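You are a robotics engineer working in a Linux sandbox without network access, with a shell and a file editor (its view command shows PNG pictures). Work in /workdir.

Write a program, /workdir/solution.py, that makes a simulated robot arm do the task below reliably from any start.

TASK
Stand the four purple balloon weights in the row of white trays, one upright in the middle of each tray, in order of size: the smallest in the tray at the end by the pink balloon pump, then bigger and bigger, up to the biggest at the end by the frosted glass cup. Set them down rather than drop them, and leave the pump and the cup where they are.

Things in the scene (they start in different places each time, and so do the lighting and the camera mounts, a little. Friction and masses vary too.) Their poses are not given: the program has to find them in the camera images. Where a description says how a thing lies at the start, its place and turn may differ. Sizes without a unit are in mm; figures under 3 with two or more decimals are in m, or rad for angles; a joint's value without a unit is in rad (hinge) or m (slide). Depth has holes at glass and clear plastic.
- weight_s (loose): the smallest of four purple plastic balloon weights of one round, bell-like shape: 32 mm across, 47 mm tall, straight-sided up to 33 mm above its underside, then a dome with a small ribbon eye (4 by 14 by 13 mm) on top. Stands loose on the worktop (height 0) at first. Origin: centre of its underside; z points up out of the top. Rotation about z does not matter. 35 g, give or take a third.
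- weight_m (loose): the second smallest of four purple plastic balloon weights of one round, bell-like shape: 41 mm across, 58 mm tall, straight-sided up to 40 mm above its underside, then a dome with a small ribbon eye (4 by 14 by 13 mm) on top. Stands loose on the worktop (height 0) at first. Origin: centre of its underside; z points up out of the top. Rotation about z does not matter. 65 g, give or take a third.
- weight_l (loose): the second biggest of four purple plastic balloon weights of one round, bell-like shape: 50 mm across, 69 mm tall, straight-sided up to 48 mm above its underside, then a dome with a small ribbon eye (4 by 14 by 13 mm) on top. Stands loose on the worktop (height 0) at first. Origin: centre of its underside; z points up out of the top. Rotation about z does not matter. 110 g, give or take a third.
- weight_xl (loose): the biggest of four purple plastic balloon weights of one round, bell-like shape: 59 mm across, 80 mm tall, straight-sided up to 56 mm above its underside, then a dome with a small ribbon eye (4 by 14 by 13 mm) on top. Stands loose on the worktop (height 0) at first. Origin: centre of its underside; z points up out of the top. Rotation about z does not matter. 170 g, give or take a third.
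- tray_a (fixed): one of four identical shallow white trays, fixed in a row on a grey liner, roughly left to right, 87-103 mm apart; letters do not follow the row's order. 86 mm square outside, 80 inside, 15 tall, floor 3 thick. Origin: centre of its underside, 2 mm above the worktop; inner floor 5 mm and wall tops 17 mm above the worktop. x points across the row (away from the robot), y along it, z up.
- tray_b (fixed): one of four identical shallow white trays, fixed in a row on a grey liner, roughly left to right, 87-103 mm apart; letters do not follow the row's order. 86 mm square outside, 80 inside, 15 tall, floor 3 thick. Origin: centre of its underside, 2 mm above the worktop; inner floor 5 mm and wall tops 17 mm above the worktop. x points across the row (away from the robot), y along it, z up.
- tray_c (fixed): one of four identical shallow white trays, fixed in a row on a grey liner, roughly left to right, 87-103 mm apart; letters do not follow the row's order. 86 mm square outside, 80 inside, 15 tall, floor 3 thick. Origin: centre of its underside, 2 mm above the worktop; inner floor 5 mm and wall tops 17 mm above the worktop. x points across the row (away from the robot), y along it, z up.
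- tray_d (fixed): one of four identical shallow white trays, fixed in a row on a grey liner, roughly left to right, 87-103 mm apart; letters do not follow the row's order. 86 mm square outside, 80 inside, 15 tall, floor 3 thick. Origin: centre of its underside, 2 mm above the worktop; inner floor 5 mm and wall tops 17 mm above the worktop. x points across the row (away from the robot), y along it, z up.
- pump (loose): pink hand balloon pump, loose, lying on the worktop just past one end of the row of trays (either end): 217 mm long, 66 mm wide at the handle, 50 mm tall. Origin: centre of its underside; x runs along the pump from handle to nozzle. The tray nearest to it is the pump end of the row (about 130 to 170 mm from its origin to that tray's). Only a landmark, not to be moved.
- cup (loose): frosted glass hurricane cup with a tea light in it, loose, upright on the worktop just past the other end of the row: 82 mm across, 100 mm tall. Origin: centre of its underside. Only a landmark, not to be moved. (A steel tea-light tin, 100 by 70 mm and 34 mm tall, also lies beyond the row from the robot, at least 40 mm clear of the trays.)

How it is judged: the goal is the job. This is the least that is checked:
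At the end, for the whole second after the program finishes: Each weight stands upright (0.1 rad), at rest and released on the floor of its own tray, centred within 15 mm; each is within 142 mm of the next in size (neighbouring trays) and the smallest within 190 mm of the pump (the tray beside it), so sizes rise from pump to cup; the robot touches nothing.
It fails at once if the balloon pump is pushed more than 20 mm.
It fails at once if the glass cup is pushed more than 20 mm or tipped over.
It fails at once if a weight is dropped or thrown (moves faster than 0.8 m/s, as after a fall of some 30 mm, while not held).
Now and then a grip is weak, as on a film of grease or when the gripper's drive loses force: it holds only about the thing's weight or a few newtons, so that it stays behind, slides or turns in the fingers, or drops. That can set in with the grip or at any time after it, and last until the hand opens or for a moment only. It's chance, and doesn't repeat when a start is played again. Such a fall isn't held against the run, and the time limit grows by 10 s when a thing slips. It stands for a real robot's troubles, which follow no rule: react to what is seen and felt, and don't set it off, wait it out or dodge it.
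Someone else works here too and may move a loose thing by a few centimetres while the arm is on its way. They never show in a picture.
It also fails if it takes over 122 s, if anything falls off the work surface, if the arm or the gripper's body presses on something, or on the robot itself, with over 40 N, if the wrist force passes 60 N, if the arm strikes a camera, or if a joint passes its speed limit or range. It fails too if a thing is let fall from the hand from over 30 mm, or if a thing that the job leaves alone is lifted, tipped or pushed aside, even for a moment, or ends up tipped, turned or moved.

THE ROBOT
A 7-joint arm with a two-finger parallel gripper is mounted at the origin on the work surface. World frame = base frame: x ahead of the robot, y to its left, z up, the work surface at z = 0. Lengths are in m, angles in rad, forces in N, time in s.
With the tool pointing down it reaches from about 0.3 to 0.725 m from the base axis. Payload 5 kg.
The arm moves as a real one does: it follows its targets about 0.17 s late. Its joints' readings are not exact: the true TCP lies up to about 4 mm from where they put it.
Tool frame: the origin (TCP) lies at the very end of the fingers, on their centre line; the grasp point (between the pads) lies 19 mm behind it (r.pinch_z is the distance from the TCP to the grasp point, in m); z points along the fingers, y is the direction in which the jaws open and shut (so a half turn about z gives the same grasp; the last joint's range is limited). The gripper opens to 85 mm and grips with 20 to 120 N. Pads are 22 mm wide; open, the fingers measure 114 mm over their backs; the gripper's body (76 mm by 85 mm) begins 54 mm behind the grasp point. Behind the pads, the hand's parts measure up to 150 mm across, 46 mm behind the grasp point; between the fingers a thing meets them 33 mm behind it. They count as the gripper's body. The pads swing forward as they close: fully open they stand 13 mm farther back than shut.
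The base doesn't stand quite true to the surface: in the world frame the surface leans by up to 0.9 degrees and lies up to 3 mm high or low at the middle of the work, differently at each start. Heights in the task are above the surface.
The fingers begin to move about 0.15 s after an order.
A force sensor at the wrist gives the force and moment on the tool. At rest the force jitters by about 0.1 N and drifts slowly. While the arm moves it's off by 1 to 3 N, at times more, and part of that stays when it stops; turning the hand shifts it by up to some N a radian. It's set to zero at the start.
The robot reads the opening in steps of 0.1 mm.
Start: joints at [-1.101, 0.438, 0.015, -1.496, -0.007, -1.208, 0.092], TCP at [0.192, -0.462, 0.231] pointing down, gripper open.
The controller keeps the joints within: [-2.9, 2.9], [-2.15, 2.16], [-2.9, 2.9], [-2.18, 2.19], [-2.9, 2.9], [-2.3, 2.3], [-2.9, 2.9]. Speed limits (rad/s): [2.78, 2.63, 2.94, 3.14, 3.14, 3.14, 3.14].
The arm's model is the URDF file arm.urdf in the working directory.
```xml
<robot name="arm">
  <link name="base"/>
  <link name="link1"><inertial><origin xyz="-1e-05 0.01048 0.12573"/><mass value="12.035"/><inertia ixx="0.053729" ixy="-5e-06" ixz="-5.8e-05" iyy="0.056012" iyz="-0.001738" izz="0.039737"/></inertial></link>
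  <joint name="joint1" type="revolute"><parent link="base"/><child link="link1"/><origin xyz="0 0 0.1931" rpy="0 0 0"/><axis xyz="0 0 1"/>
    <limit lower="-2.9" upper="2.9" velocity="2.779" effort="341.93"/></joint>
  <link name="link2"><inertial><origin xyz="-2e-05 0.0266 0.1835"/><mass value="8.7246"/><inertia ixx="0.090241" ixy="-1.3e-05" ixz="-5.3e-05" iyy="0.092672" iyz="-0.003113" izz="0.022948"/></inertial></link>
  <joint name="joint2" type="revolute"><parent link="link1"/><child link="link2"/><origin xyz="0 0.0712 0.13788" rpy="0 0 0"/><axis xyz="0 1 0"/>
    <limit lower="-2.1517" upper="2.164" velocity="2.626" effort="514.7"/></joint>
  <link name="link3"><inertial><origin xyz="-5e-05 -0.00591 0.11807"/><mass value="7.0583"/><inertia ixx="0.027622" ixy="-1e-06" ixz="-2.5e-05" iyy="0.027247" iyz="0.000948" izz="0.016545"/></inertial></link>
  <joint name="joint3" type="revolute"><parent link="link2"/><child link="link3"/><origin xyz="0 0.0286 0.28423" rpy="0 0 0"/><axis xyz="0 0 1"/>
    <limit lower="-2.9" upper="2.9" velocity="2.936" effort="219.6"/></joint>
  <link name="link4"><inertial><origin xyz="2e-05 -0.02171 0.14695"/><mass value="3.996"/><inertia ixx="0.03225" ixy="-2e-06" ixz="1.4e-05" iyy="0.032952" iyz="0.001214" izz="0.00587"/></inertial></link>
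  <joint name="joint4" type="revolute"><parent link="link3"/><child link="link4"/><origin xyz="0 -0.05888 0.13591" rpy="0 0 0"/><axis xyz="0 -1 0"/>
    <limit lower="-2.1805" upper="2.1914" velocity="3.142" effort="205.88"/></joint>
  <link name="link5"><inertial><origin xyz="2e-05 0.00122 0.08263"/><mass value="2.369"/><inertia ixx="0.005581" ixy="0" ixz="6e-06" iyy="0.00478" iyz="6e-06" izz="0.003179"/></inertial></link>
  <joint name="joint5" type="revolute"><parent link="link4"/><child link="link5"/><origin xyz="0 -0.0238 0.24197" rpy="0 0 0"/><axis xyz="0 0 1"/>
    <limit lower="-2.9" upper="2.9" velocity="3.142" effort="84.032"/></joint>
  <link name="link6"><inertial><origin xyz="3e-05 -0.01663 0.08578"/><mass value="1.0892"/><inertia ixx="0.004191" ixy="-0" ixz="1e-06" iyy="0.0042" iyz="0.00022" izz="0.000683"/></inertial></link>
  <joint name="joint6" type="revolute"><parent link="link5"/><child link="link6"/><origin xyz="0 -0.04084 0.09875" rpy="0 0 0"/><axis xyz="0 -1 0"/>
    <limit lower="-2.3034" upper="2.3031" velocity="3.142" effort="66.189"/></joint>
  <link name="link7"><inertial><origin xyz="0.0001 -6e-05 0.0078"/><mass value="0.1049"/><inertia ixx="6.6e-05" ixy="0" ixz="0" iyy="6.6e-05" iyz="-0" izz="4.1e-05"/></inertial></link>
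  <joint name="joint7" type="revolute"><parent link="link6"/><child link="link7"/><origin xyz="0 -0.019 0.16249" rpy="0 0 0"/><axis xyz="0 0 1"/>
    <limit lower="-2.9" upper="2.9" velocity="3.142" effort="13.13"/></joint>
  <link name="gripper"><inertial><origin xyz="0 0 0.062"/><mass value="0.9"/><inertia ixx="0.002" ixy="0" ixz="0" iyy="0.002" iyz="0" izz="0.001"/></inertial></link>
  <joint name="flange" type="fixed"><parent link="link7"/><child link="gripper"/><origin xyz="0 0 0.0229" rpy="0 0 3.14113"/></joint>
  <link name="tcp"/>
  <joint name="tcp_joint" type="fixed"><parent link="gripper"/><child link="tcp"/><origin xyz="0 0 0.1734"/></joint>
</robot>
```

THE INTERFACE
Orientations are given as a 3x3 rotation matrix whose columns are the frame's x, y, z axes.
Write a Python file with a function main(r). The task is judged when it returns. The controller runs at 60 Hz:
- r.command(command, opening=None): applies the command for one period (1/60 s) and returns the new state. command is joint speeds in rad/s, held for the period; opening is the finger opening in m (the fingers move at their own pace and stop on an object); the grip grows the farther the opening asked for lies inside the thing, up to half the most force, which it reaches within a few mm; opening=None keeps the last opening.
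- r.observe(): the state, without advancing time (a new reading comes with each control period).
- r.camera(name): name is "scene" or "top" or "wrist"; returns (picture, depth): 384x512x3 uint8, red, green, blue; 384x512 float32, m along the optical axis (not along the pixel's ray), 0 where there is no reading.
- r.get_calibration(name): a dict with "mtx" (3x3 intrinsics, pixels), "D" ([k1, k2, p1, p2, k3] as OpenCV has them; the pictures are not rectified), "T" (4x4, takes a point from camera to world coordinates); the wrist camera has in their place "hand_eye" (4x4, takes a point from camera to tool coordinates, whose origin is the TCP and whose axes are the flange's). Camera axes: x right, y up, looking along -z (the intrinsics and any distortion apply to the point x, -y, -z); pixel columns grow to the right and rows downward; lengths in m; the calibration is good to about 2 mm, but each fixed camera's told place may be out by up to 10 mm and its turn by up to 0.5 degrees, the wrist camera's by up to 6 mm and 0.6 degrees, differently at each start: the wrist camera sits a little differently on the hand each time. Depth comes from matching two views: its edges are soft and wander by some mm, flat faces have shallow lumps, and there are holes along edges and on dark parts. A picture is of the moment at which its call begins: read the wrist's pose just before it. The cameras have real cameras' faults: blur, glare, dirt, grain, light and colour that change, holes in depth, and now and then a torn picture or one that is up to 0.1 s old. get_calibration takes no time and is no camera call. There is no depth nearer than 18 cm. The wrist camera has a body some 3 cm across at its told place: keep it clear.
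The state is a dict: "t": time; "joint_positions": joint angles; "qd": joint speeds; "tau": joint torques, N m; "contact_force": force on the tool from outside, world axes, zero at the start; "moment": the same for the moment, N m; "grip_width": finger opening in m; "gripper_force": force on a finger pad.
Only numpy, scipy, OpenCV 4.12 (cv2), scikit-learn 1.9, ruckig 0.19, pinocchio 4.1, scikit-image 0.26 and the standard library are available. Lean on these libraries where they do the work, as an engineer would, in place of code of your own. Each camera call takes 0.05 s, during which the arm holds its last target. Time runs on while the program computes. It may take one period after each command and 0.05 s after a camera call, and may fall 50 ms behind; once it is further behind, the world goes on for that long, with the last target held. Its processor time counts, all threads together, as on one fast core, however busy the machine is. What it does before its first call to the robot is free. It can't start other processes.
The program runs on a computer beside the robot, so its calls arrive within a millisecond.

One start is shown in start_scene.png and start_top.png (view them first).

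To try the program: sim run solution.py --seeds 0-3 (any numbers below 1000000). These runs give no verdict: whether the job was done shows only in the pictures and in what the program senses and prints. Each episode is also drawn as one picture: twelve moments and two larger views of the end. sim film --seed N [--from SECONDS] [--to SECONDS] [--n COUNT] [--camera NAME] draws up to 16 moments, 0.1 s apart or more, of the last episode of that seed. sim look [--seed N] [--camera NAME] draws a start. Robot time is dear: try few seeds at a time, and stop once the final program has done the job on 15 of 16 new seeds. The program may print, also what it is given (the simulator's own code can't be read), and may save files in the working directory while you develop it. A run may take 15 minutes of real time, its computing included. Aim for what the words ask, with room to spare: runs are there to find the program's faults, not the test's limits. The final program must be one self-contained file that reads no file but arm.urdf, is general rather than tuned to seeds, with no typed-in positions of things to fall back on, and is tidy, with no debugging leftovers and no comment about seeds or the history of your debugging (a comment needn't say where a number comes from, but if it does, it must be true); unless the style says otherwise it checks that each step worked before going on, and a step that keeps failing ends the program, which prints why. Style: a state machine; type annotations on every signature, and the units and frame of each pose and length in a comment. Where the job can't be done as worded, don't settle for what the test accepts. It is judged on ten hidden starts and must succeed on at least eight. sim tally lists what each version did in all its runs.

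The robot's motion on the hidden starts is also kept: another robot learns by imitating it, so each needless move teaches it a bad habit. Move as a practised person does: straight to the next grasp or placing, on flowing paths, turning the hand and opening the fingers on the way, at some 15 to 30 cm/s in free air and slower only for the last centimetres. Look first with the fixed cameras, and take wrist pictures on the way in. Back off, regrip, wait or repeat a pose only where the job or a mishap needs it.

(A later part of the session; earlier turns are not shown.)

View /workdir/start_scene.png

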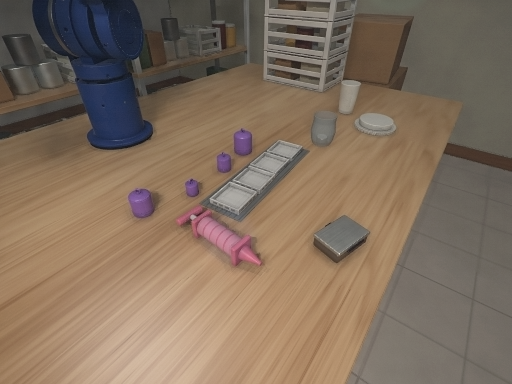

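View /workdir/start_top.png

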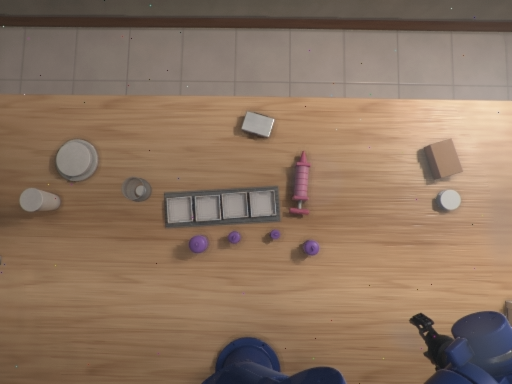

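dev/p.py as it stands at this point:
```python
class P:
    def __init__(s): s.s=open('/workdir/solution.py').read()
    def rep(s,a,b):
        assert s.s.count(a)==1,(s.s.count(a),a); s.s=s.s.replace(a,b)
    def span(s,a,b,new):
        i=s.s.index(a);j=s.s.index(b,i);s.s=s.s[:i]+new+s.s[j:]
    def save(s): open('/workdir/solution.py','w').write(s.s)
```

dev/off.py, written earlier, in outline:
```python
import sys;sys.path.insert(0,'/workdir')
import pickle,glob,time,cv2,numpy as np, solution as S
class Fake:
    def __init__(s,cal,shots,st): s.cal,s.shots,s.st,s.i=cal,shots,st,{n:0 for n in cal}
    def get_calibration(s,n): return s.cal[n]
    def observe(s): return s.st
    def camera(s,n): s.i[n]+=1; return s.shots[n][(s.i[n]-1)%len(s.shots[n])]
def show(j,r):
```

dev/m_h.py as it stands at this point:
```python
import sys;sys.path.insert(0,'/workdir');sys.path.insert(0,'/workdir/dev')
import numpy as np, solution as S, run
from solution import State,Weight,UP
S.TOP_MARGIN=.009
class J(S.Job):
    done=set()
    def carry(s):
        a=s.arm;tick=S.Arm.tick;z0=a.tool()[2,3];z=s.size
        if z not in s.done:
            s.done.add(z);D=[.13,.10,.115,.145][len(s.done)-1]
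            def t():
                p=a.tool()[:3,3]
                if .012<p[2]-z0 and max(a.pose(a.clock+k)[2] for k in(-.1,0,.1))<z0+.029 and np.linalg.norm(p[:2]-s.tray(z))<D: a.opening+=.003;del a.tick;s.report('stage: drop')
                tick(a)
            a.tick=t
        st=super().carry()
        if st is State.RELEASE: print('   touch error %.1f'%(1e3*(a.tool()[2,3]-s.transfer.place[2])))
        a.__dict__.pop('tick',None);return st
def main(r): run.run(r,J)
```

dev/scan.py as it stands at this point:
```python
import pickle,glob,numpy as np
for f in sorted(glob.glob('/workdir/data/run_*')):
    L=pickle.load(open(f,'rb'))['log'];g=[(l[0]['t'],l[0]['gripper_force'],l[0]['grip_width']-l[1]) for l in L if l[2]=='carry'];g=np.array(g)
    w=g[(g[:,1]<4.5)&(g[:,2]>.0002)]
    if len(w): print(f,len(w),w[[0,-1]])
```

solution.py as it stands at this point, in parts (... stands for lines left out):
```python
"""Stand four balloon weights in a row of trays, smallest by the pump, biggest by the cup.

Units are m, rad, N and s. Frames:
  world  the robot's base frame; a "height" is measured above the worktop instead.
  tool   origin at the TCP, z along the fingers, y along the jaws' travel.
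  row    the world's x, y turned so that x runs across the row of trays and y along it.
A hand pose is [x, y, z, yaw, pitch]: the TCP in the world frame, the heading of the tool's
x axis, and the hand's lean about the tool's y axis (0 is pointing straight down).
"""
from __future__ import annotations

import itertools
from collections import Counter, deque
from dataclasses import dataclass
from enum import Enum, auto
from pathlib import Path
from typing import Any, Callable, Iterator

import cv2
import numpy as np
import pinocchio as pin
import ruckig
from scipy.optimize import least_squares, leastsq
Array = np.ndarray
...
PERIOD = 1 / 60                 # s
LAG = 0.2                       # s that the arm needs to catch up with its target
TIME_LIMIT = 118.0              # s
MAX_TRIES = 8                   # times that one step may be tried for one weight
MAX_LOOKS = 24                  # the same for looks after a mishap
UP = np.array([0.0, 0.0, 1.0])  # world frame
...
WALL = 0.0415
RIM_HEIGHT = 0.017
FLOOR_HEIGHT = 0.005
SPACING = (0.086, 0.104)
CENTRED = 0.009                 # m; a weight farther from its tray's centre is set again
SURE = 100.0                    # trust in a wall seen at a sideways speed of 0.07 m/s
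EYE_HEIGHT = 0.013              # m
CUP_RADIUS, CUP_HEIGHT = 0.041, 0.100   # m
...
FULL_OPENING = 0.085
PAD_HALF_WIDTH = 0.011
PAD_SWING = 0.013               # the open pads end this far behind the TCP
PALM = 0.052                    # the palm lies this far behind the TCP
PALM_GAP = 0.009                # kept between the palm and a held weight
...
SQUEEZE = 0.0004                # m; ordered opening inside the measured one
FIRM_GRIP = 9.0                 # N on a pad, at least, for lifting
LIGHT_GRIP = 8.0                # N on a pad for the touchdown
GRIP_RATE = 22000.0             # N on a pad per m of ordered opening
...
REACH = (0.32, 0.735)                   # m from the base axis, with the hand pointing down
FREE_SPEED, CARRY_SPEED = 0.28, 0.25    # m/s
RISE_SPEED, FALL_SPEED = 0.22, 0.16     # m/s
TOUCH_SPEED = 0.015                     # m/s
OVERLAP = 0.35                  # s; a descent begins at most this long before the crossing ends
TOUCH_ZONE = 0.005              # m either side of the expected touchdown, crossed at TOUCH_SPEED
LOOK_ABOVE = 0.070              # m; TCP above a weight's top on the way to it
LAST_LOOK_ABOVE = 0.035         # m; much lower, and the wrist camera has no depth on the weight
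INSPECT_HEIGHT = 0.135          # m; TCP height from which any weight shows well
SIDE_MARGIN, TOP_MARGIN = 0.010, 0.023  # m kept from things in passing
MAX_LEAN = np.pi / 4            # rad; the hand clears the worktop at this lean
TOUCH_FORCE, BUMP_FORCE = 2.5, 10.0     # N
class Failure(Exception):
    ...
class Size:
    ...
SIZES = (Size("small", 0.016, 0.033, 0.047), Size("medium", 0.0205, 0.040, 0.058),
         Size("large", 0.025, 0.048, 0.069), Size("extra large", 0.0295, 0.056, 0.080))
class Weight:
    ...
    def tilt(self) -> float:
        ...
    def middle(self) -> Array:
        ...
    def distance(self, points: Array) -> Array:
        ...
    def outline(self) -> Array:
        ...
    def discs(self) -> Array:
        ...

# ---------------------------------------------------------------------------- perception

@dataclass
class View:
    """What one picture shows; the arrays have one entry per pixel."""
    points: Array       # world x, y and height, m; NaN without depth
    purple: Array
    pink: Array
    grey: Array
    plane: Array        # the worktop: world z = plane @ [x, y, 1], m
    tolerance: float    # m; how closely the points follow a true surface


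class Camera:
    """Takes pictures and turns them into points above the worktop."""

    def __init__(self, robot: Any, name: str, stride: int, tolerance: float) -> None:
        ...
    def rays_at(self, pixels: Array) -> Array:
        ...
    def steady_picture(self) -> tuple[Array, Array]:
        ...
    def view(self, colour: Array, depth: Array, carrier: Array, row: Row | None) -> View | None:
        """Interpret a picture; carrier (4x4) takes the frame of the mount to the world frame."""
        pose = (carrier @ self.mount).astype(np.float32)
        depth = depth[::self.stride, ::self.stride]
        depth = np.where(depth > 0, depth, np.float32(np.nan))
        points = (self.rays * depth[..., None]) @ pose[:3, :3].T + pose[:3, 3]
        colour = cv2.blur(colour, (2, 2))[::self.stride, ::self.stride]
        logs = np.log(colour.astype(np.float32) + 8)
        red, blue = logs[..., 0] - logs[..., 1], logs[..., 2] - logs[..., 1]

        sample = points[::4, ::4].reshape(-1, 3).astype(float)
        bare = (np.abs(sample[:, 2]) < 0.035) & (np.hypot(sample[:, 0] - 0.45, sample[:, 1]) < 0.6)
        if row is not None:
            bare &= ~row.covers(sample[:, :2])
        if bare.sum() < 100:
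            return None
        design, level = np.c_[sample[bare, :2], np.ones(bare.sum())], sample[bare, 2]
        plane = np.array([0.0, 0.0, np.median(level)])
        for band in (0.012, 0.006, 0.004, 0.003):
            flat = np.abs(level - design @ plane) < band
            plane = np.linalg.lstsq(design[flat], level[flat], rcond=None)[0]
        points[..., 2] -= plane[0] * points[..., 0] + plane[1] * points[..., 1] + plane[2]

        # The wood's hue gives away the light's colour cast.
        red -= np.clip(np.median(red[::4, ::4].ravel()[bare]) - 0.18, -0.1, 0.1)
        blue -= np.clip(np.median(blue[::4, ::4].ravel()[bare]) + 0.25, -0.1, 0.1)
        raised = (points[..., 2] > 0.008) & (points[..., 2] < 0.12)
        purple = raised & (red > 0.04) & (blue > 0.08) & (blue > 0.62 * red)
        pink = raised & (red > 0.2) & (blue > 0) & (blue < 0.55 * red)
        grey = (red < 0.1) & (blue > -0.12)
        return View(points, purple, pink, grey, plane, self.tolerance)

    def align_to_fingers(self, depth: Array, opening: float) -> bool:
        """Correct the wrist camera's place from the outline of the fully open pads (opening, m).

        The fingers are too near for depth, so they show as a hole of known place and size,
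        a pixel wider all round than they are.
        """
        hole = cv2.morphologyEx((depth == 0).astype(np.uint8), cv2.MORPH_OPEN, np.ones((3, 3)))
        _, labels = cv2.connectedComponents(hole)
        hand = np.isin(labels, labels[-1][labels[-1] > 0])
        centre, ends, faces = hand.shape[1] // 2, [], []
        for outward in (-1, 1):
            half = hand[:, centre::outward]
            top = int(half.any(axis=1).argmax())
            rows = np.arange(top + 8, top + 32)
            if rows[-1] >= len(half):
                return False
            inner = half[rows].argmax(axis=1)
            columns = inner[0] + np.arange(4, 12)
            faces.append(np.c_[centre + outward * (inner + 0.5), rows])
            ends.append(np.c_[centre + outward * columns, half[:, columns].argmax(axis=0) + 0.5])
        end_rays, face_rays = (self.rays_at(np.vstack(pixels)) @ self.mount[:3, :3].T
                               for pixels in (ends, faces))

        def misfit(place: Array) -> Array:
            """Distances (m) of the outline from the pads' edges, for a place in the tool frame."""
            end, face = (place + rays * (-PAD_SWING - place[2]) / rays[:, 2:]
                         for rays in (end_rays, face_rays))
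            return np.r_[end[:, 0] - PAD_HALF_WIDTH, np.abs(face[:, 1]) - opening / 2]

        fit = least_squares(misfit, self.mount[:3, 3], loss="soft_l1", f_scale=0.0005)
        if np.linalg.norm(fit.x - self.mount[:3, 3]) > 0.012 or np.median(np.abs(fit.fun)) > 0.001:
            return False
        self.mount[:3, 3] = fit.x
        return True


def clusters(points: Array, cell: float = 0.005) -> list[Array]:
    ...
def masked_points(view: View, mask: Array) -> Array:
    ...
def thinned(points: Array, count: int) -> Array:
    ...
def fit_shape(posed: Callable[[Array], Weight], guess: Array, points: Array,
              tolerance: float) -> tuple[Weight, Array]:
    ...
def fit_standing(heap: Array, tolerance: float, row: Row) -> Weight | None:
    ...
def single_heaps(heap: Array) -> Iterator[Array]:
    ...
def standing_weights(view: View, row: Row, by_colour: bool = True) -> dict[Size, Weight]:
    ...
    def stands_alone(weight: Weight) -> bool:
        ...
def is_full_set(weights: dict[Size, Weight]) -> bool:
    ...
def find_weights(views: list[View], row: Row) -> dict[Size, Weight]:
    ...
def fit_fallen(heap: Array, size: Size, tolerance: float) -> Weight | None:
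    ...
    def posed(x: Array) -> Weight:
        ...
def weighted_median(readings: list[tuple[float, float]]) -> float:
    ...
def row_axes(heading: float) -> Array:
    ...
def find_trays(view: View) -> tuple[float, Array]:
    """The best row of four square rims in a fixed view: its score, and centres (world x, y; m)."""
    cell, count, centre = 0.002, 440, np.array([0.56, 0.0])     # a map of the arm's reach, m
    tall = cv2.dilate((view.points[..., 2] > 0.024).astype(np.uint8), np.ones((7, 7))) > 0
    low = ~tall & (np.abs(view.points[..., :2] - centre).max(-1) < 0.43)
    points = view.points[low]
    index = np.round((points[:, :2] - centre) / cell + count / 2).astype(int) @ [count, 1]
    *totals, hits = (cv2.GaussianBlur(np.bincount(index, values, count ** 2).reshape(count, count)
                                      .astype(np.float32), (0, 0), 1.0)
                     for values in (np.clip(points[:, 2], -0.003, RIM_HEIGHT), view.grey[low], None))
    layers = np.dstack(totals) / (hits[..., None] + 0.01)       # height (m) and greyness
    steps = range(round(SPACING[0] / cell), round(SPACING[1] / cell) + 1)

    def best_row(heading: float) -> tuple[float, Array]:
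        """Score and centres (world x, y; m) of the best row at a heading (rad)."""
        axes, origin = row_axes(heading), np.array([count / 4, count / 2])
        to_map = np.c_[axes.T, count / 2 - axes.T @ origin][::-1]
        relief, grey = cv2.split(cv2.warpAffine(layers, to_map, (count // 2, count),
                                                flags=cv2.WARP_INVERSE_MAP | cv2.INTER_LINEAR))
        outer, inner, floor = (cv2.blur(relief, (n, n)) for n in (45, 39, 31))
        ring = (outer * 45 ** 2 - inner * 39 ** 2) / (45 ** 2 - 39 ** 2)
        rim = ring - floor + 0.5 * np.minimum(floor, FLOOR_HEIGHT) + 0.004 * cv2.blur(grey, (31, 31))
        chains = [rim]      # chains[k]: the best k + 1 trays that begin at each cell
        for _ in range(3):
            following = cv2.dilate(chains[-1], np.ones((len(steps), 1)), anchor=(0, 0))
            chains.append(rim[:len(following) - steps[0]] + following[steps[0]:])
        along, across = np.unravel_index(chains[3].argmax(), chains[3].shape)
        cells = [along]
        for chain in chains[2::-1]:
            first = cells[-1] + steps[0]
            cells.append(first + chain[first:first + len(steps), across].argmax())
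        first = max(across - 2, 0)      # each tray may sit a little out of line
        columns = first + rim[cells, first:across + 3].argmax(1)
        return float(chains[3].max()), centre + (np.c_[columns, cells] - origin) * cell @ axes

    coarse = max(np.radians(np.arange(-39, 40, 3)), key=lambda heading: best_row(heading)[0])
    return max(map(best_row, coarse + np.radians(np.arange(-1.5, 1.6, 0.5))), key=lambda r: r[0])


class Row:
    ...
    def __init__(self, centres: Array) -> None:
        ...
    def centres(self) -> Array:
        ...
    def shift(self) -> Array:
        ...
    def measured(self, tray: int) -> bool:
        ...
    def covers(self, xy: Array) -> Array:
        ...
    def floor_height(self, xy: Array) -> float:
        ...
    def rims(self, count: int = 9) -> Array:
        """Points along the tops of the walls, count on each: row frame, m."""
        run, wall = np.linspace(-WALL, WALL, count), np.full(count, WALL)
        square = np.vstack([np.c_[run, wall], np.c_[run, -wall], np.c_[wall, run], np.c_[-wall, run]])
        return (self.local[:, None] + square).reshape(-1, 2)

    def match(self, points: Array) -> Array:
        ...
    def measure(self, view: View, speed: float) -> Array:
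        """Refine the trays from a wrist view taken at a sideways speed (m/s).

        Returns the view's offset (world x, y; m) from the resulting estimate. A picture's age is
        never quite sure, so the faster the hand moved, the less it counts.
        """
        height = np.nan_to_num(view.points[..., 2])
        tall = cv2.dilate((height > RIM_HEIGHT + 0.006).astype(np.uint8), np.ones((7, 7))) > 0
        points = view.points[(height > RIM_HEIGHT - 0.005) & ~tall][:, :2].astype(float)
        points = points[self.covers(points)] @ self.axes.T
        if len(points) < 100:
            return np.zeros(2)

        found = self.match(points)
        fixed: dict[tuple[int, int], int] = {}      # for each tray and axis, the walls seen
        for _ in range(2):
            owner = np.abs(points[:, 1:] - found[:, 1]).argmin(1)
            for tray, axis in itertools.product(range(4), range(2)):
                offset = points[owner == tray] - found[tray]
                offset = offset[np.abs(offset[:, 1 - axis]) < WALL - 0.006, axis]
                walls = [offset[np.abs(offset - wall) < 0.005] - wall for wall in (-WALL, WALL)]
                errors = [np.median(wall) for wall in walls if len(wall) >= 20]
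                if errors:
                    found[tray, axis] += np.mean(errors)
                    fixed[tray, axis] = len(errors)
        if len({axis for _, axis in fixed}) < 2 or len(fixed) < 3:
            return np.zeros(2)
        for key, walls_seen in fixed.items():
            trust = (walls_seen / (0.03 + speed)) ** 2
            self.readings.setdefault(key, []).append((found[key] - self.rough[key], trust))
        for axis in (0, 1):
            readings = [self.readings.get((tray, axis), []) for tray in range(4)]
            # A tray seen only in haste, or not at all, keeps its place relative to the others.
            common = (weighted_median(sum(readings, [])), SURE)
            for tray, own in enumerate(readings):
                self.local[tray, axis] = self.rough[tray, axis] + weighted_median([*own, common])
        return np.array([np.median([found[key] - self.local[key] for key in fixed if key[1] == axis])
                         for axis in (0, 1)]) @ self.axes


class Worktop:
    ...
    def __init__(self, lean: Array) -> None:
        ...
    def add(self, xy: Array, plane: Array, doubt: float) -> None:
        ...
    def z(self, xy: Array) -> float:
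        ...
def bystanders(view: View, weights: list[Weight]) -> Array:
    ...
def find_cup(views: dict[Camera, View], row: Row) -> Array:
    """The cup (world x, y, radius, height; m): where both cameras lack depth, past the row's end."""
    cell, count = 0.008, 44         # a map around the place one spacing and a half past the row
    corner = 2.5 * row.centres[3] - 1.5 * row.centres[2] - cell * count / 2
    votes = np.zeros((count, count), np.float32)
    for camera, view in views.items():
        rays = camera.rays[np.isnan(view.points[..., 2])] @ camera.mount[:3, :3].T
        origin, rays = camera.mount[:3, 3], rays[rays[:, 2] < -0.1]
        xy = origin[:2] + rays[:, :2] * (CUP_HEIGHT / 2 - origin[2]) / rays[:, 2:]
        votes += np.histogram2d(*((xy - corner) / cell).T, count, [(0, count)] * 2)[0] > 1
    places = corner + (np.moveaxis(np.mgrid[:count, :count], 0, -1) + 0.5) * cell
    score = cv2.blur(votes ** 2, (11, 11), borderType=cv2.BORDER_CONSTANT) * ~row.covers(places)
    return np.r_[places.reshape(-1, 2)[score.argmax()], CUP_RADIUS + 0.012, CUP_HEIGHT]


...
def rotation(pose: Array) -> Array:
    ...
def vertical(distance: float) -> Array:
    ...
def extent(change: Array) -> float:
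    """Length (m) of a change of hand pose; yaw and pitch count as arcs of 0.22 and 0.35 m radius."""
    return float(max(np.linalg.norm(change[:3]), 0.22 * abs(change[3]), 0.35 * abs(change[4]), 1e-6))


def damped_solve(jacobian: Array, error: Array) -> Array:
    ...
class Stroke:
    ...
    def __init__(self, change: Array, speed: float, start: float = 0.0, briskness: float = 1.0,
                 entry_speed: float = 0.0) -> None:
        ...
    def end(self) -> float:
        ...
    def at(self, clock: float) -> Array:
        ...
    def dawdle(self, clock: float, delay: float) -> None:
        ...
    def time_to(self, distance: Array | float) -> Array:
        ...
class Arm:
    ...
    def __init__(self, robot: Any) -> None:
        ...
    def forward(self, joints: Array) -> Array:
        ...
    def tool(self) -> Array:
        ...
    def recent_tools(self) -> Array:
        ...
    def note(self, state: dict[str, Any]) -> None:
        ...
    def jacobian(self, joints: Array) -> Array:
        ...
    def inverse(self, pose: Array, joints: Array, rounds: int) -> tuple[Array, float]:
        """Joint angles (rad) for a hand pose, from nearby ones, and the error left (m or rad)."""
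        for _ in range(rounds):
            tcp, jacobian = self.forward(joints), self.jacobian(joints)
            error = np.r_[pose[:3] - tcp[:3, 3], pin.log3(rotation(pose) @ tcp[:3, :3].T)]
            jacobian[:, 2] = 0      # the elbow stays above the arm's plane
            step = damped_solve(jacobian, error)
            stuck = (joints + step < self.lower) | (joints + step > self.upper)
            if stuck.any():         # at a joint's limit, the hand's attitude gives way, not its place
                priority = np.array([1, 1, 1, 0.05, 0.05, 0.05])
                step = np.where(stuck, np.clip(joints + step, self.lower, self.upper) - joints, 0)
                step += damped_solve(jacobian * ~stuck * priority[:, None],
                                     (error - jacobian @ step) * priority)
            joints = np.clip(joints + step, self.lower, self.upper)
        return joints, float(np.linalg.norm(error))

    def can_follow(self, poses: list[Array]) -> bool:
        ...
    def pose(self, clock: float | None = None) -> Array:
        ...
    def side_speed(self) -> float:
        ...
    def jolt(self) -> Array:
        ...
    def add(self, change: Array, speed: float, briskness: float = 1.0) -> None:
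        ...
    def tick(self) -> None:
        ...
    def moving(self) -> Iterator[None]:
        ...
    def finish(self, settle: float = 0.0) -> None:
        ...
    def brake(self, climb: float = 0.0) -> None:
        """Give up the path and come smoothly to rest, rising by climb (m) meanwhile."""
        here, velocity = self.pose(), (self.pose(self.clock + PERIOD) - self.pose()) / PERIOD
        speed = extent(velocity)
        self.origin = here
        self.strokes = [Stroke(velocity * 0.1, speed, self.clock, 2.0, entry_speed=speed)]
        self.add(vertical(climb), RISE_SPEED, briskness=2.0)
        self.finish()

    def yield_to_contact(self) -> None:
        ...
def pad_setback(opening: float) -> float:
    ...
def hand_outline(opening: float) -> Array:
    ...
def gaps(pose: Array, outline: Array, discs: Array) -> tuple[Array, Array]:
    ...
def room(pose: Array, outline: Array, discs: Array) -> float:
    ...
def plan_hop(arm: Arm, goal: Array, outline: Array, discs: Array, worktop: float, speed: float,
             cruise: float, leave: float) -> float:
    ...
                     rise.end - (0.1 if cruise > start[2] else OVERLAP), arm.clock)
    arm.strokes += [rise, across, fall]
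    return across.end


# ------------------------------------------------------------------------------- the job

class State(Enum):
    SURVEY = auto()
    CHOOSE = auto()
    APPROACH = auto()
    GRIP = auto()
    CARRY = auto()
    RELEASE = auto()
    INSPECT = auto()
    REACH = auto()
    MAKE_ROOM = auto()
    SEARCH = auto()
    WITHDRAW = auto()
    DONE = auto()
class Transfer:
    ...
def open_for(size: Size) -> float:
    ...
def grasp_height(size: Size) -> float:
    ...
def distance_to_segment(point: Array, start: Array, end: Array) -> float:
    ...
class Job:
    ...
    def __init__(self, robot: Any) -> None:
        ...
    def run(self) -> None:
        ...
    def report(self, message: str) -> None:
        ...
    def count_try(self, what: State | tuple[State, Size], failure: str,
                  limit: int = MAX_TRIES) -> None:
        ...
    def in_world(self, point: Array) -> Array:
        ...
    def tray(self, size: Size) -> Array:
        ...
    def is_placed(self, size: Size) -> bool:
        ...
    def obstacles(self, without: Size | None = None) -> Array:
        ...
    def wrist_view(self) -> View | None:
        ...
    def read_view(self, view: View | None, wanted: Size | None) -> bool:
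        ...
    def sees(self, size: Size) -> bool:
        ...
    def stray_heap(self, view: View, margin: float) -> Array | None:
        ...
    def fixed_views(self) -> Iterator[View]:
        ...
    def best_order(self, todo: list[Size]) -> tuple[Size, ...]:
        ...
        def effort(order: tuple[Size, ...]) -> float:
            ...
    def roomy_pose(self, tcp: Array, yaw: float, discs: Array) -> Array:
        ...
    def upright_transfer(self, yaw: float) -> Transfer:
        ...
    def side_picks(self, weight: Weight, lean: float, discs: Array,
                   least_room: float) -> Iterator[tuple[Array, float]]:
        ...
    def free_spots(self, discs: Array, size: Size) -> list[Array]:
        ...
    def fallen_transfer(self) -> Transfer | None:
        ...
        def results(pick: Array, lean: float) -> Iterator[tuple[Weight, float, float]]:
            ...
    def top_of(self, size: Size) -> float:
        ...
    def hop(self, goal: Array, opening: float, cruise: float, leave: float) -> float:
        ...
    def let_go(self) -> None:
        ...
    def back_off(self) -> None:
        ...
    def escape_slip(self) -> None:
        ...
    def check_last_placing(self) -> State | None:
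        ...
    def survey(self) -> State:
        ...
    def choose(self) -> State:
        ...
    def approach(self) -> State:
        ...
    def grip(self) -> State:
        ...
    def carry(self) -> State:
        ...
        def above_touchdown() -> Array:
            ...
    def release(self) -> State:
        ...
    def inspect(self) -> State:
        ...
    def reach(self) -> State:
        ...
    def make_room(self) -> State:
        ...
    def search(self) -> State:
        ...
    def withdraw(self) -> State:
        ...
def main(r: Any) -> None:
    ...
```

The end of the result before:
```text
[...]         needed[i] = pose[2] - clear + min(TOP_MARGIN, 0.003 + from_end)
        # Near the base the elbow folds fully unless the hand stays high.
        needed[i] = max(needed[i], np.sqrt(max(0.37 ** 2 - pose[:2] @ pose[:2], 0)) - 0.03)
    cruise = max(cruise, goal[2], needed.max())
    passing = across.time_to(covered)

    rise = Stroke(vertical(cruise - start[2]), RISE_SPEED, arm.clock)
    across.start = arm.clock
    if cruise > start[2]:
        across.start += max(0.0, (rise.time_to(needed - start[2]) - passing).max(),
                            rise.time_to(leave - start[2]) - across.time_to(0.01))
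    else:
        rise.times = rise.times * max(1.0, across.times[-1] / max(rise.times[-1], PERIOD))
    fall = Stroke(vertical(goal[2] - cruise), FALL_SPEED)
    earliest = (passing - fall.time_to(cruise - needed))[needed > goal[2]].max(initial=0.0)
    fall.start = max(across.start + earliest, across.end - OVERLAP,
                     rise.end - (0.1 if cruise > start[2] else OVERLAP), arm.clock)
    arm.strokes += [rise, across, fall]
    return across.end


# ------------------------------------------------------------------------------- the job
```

```bash
cd /workdir; cat > dev/patch16.py <<'E'
from p import P
p=P();rep=p.rep
rep('''    *totals, hits = (cv2.GaussianBlur(np.bincount(index, values, count ** 2).reshape(count, count)
                                      .astype(np.float32), (0, 0), 1.0)
                     for values in (np.clip(points[:, 2], -0.003, RIM_HEIGHT), view.grey[low], None))
''','''    sums = [np.bincount(index, values, count ** 2).reshape(count, count).astype(np.float32)
            for values in (np.clip(points[:, 2], -0.003, RIM_HEIGHT), view.grey[low], None)]
    *totals, hits = (cv2.GaussianBlur(grid, (0, 0), 1.0) for grid in sums)
''')
rep('''        rim = ring - floor + 0.5 * np.minimum(floor, FLOOR_HEIGHT) + 0.004 * cv2.blur(grey, (31, 31))
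''','''        # A tray is a raised ring around a slightly raised, colourless floor.
        rim = ring - floor + 0.5 * np.minimum(floor, FLOOR_HEIGHT)
        rim += 0.004 * cv2.blur(grey, (31, 31))
''')
rep('''        square = np.vstack([np.c_[run, wall], np.c_[run, -wall], np.c_[wall, run], np.c_[-wall, run]])
''','''        sides = np.vstack([np.c_[run, wall], np.c_[run, -wall]])
        square = np.vstack([sides, sides[:, ::-1]])
''')
rep('''        return np.array([np.median([found[key] - self.local[key] for key in fixed if key[1] == axis])
                         for axis in (0, 1)]) @ self.axes
''','''        left = found - self.local
        return np.array([np.median([left[key] for key in fixed if key[1] == axis])
                         for axis in (0, 1)]) @ self.axes
''')
rep("where both cameras lack depth, past the row's end.","where both cameras lack depth, past the row.")
rep('''    """Length (m) of a change of hand pose; yaw and pitch count as arcs of 0.22 and 0.35 m radius."""
    return float(max(np.linalg.norm(change[:3]), 0.22 * abs(change[3]), 0.35 * abs(change[4]), 1e-6))''','''    """Length (m) of a change of hand pose; its turns count as arcs."""
    arcs = np.abs(change[3:]) * [0.22, 0.35]    # radii for yaw and pitch, m
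    return float(max(np.linalg.norm(change[:3]), *arcs, 1e-6))''')
rep("            if stuck.any():         # at a joint's limit, the hand's attitude gives way, not its place","            if stuck.any():     # at a joint's limit the hand's attitude gives way, not its place")
rep('''        self.strokes = [Stroke(velocity * 0.1, speed, self.clock, 2.0, entry_speed=speed)]
''','''        run_out = velocity * (speed / 4 + 0.04)     # just over the braking distance
        self.strokes = [Stroke(run_out, speed + 0.001, self.clock, 2.0, entry_speed=speed)]
''')
rep('''        if np.linalg.norm(fit.x - self.mount[:3, 3]) > 0.012 or np.median(np.abs(fit.fun)) > 0.001:
''','''        correction = np.linalg.norm(fit.x - self.mount[:3, 3])
        if correction > 0.012 or np.percentile(np.abs(fit.fun), 90) > 0.0015:
''')
rep("        sample = points[::4, ::4]","        # Fit the worktop to the low points in front of the robot.\n        sample = points[::4, ::4]")
rep("    purple: Array\n    pink: Array\n    grey: Array\n","    purple: Array       # masks, by colour\n    pink: Array\n    grey: Array\n")
rep('''x axis, and the hand's lean about the tool's y axis (0 is pointing straight down).
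''','''x axis, and the hand's lean about the tool's y axis (0 is pointing straight down).

The job is a state machine (class Job):
  SURVEY -> CHOOSE -> APPROACH -> GRIP -> CARRY -> RELEASE -> CHOOSE ... -> WITHDRAW -> DONE
A mishap leads to INSPECT, and from there to SEARCH (weight lost), REACH (weight fallen over)
and MAKE_ROOM (a neighbour in the way).
''')
rep('''class State(Enum):
''','''class State(Enum):
    """The steps of the job; each is the method of Job with the same name."""
''')
p.save()
E
python3 dev/patch16.py; awk 'length>100{print FNR": "$0}' solution.py; cat > dev/v12.py <<'E'
import sys;sys.path.insert(0,'/workdir/dev')
from off import *
ls=S.least_squares;out=[]
def spy(*a,**k):
    f=ls(*a,**k);out.append((np.percentile(abs(f.fun),90)*1e3,np.linalg.norm(f.x-a[1])*1e3));return f
S.least_squares=spy
for f in sorted(glob.glob('data/run_*')):
    d=pickle.load(open(f,'rb'));r=Fake(d['cal'],{'wrist':[(p[2],p[3]) for p in d['pics'] if p[0]=='wrist' and p[4]=='survey']},d['pics'][0][1])
    c=S.Camera(r,'wrist',2,.002);assert c.align_to_fingers(c.steady_picture()[1],.085446),(f,out[-1])
print(np.percentile(out,[50,90,100],axis=0))
for v in (1e-6,.003,.05,.16,.28,.35):
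    s=S.Stroke(np.r_[v*(v/4+.04),0,0,0,0],v+.001,0,2.,v);print(v,s.times[-1],s.shares.max())
E
python3 dev/v12.py; sim run dev/m_h.py --seeds 33,35 | grep -v drawn
```

```text
[[0.5 4.9]
 [0.8 6.1]
 [1.  6.7]]
1e-06 0.010436946770903522 1.0000000000000002
0.003 0.044008821855011926 1.0
0.05 0.09443432563507939 0.9999999999999999
0.16 0.1556851503918169 0.9999999999999999
0.28 0.21569753855933724 1.0000000000000002
0.35 0.2507008668007743 1.0
seed 33: stopped at 66.19 s: the program stopped with an error, or used up its computing time (66.19 s, 0.36 s of it while the program computed)
  peaks (forces smoothed over 0.04 s; joint_speed as a share of its limit): {'wrist_N': 22.66, 'joint_speed': 0.41}; upsets: ['weight_s was moved 18 mm at 20.3 s']
  printed:
    Traceback (most recent call last):
      File "/workdir/dev/m_h.py", line 19, in main
        def main(r): run.run(r,J)
                     ~~~~~~~^^^^^
      File "/workdir/dev/run.py", line 22, in run
        pickle.dump(dict(log=R.log,pics=R.pics[:9]+R.pics[9:][-45:],cal={n:c.calibration for n,c in (('top',j.top),('scene',j.scene),('wrist',j.wrist))}),open(name,'wb'))
        ~~~~~~~~~~~^^^^^^^^^^^^^^^^^^^^^^^^^^^^^^^^^^^^^^^^^^^^^^^^^^^^^^^^^^^^^^^^^^^^^^^^^^^^^^^^^^^^^^^^^^^^^^^^^^^^^^^^^^^^^^^^^^^^^^^^^^^^^^^^^^^^^^^^^^^^^^^^^^^^^^^
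    OSError: [Errno 27] File too large
    /workdir/data/run_2037155661.pkl
      4.6 s  stage: drop
      4.8 s  the extra large weight slipped out of the fingers
       touch error 0.4
     10.3 s  the extra large weight stands 2.9 mm from its tray's centre
     13.1 s  stage: drop
     13.2 s  the large weight slipped out of the fingers
     15.5 s  the large weight is 22 degrees from upright
       touch error 1.6
     19.8 s  the large weight stands 1.2 mm from its tray's centre
     22.1 s  stage: drop
     22.3 s  the medium weight slipped out of the fingers
     24.7 s  the medium weight is 90 degrees from upright
       touch error 0.4
     30.9 s  the medium weight is 90 degrees from upright
       touch error 1.1
     41.7 s  stage: drop
     41.9 s  the small weight slipped out of the fingers
     46.6 s  the small weight is 90 degrees from upright
       touch error 0.2
     53.4 s  the small weight is 90 degrees from upright
       touch error 1.1
       touch error 0.1
     66.0 s  the small weight stands 3.3 mm from its tray's centre
     66.0 s  all four weights stand in their trays
    surv@0.0 choo@0.0 appr@0.0 grip@3.4 carr@3.8 insp@5.3 choo@6.2 appr@6.2 grip@7.2 carr@7.6 rele@9.3 choo@9.5 appr@9.5 grip@11.7 carr@12.1 insp@13.8 insp@14.6 reac@15.5 grip@17.0 carr@17.4 rele@18.9 choo@19.1 appr@19.1 grip@21.2 carr@21.6 insp@22.9 insp@23.8 reac@24.7 grip@26.7 carr@27.0 rele@29.6 insp@29.8 reac@30.9 grip@32.7 carr@33.3 rele@36.5 insp@36.7 choo@38.6 appr@38.6 grip@40.6 carr@41.1 insp@42.5 insp@43.3 insp@44.5 insp@45.5 insp@46.3 reac@46.6 grip@49.1 carr@49.7 rele@52.0 insp@52.2 reac@53.4 grip@55.1 carr@55.7 rele@58.9 insp@59.1 choo@61.0 appr@61.0 grip@62.2 carr@62.7 rele@64.9 choo@65.1 with@65.1
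seed 35: stopped at 55.18 s: the program stopped with an error, or used up its computing time (55.18 s, 0.33 s of it while the program computed)
  peaks (forces smoothed over 0.04 s; joint_speed as a share of its limit): {'wrist_N': 25.99, 'joint_speed': 0.44}; upsets: ['weight_s was moved 22 mm at 1.9 s']
  printed:
    Traceback (most recent call last):
      File "/workdir/dev/m_h.py", line 19, in main
        def main(r): run.run(r,J)
                     ~~~~~~~^^^^^
      File "/workdir/dev/run.py", line 22, in run
        pickle.dump(dict(log=R.log,pics=R.pics[:9]+R.pics[9:][-45:],cal={n:c.calibration for n,c in (('top',j.top),('scene',j.scene),('wrist',j.wrist))}),open(name,'wb'))
        ~~~~~~~~~~~^^^^^^^^^^^^^^^^^^^^^^^^^^^^^^^^^^^^^^^^^^^^^^^^^^^^^^^^^^^^^^^^^^^^^^^^^^^^^^^^^^^^^^^^^^^^^^^^^^^^^^^^^^^^^^^^^^^^^^^^^^^^^^^^^^^^^^^^^^^^^^^^^^^^^^^
    OSError: [Errno 27] File too large
    /workdir/data/run_2037116500.pkl
      5.7 s  stage: drop
      5.9 s  the extra large weight slipped out of the fingers
      9.7 s  stage: drop
      9.9 s  the large weight slipped out of the fingers
     12.1 s  the large weight is 22 degrees from upright
     12.1 s  setting the extra large weight aside to make room
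       touch error 0.5
     18.5 s  the large weight is 23 degrees from upright
       touch error 3.3
     23.2 s  the large weight stands 1.4 mm from its tray's centre
       touch error 0.5
     28.0 s  the extra large weight stands 2.3 mm from its tray's centre
     31.7 s  stage: drop
     31.9 s  the medium weight slipped out of the fingers
     35.4 s  stage: drop
     35.5 s  the small weight slipped out of the fingers
     37.8 s  the small weight is 90 degrees from upright
       touch error 1.5
     42.6 s  the small weight is 90 degrees from upright
       touch error -2.4
       touch error 0.7
     55.0 s  the small weight stands 1.5 mm from its tray's centre
     55.0 s  all four weights stand in their trays
    surv@0.0 choo@0.0 appr@0.0 grip@3.0 carr@3.4 insp@6.5 choo@6.8 appr@6.8 grip@8.7 carr@9.0 insp@10.5 insp@11.3 reac@12.1 make@12.1 appr@12.1 grip@13.6 carr@14.0 rele@15.9 insp@16.1 choo@17.1 insp@17.1 reac@18.5 grip@20.3 carr@20.7 rele@22.3 choo@22.5 appr@22.5 grip@24.8 carr@25.2 rele@27.0 choo@27.2 appr@27.2 grip@29.6 carr@29.9 insp@32.6 choo@32.9 appr@32.9 grip@34.5 carr@34.8 insp@36.1 insp@37.0 reac@37.8 grip@38.9 carr@39.4 rele@41.2 insp@41.4 reac@42.6 grip@44.3 carr@44.9 rele@48.3 insp@48.5 choo@50.5 appr@50.5 grip@51.6 carr@52.2 rele@53.9 choo@54.1 with@54.1
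2 run
```

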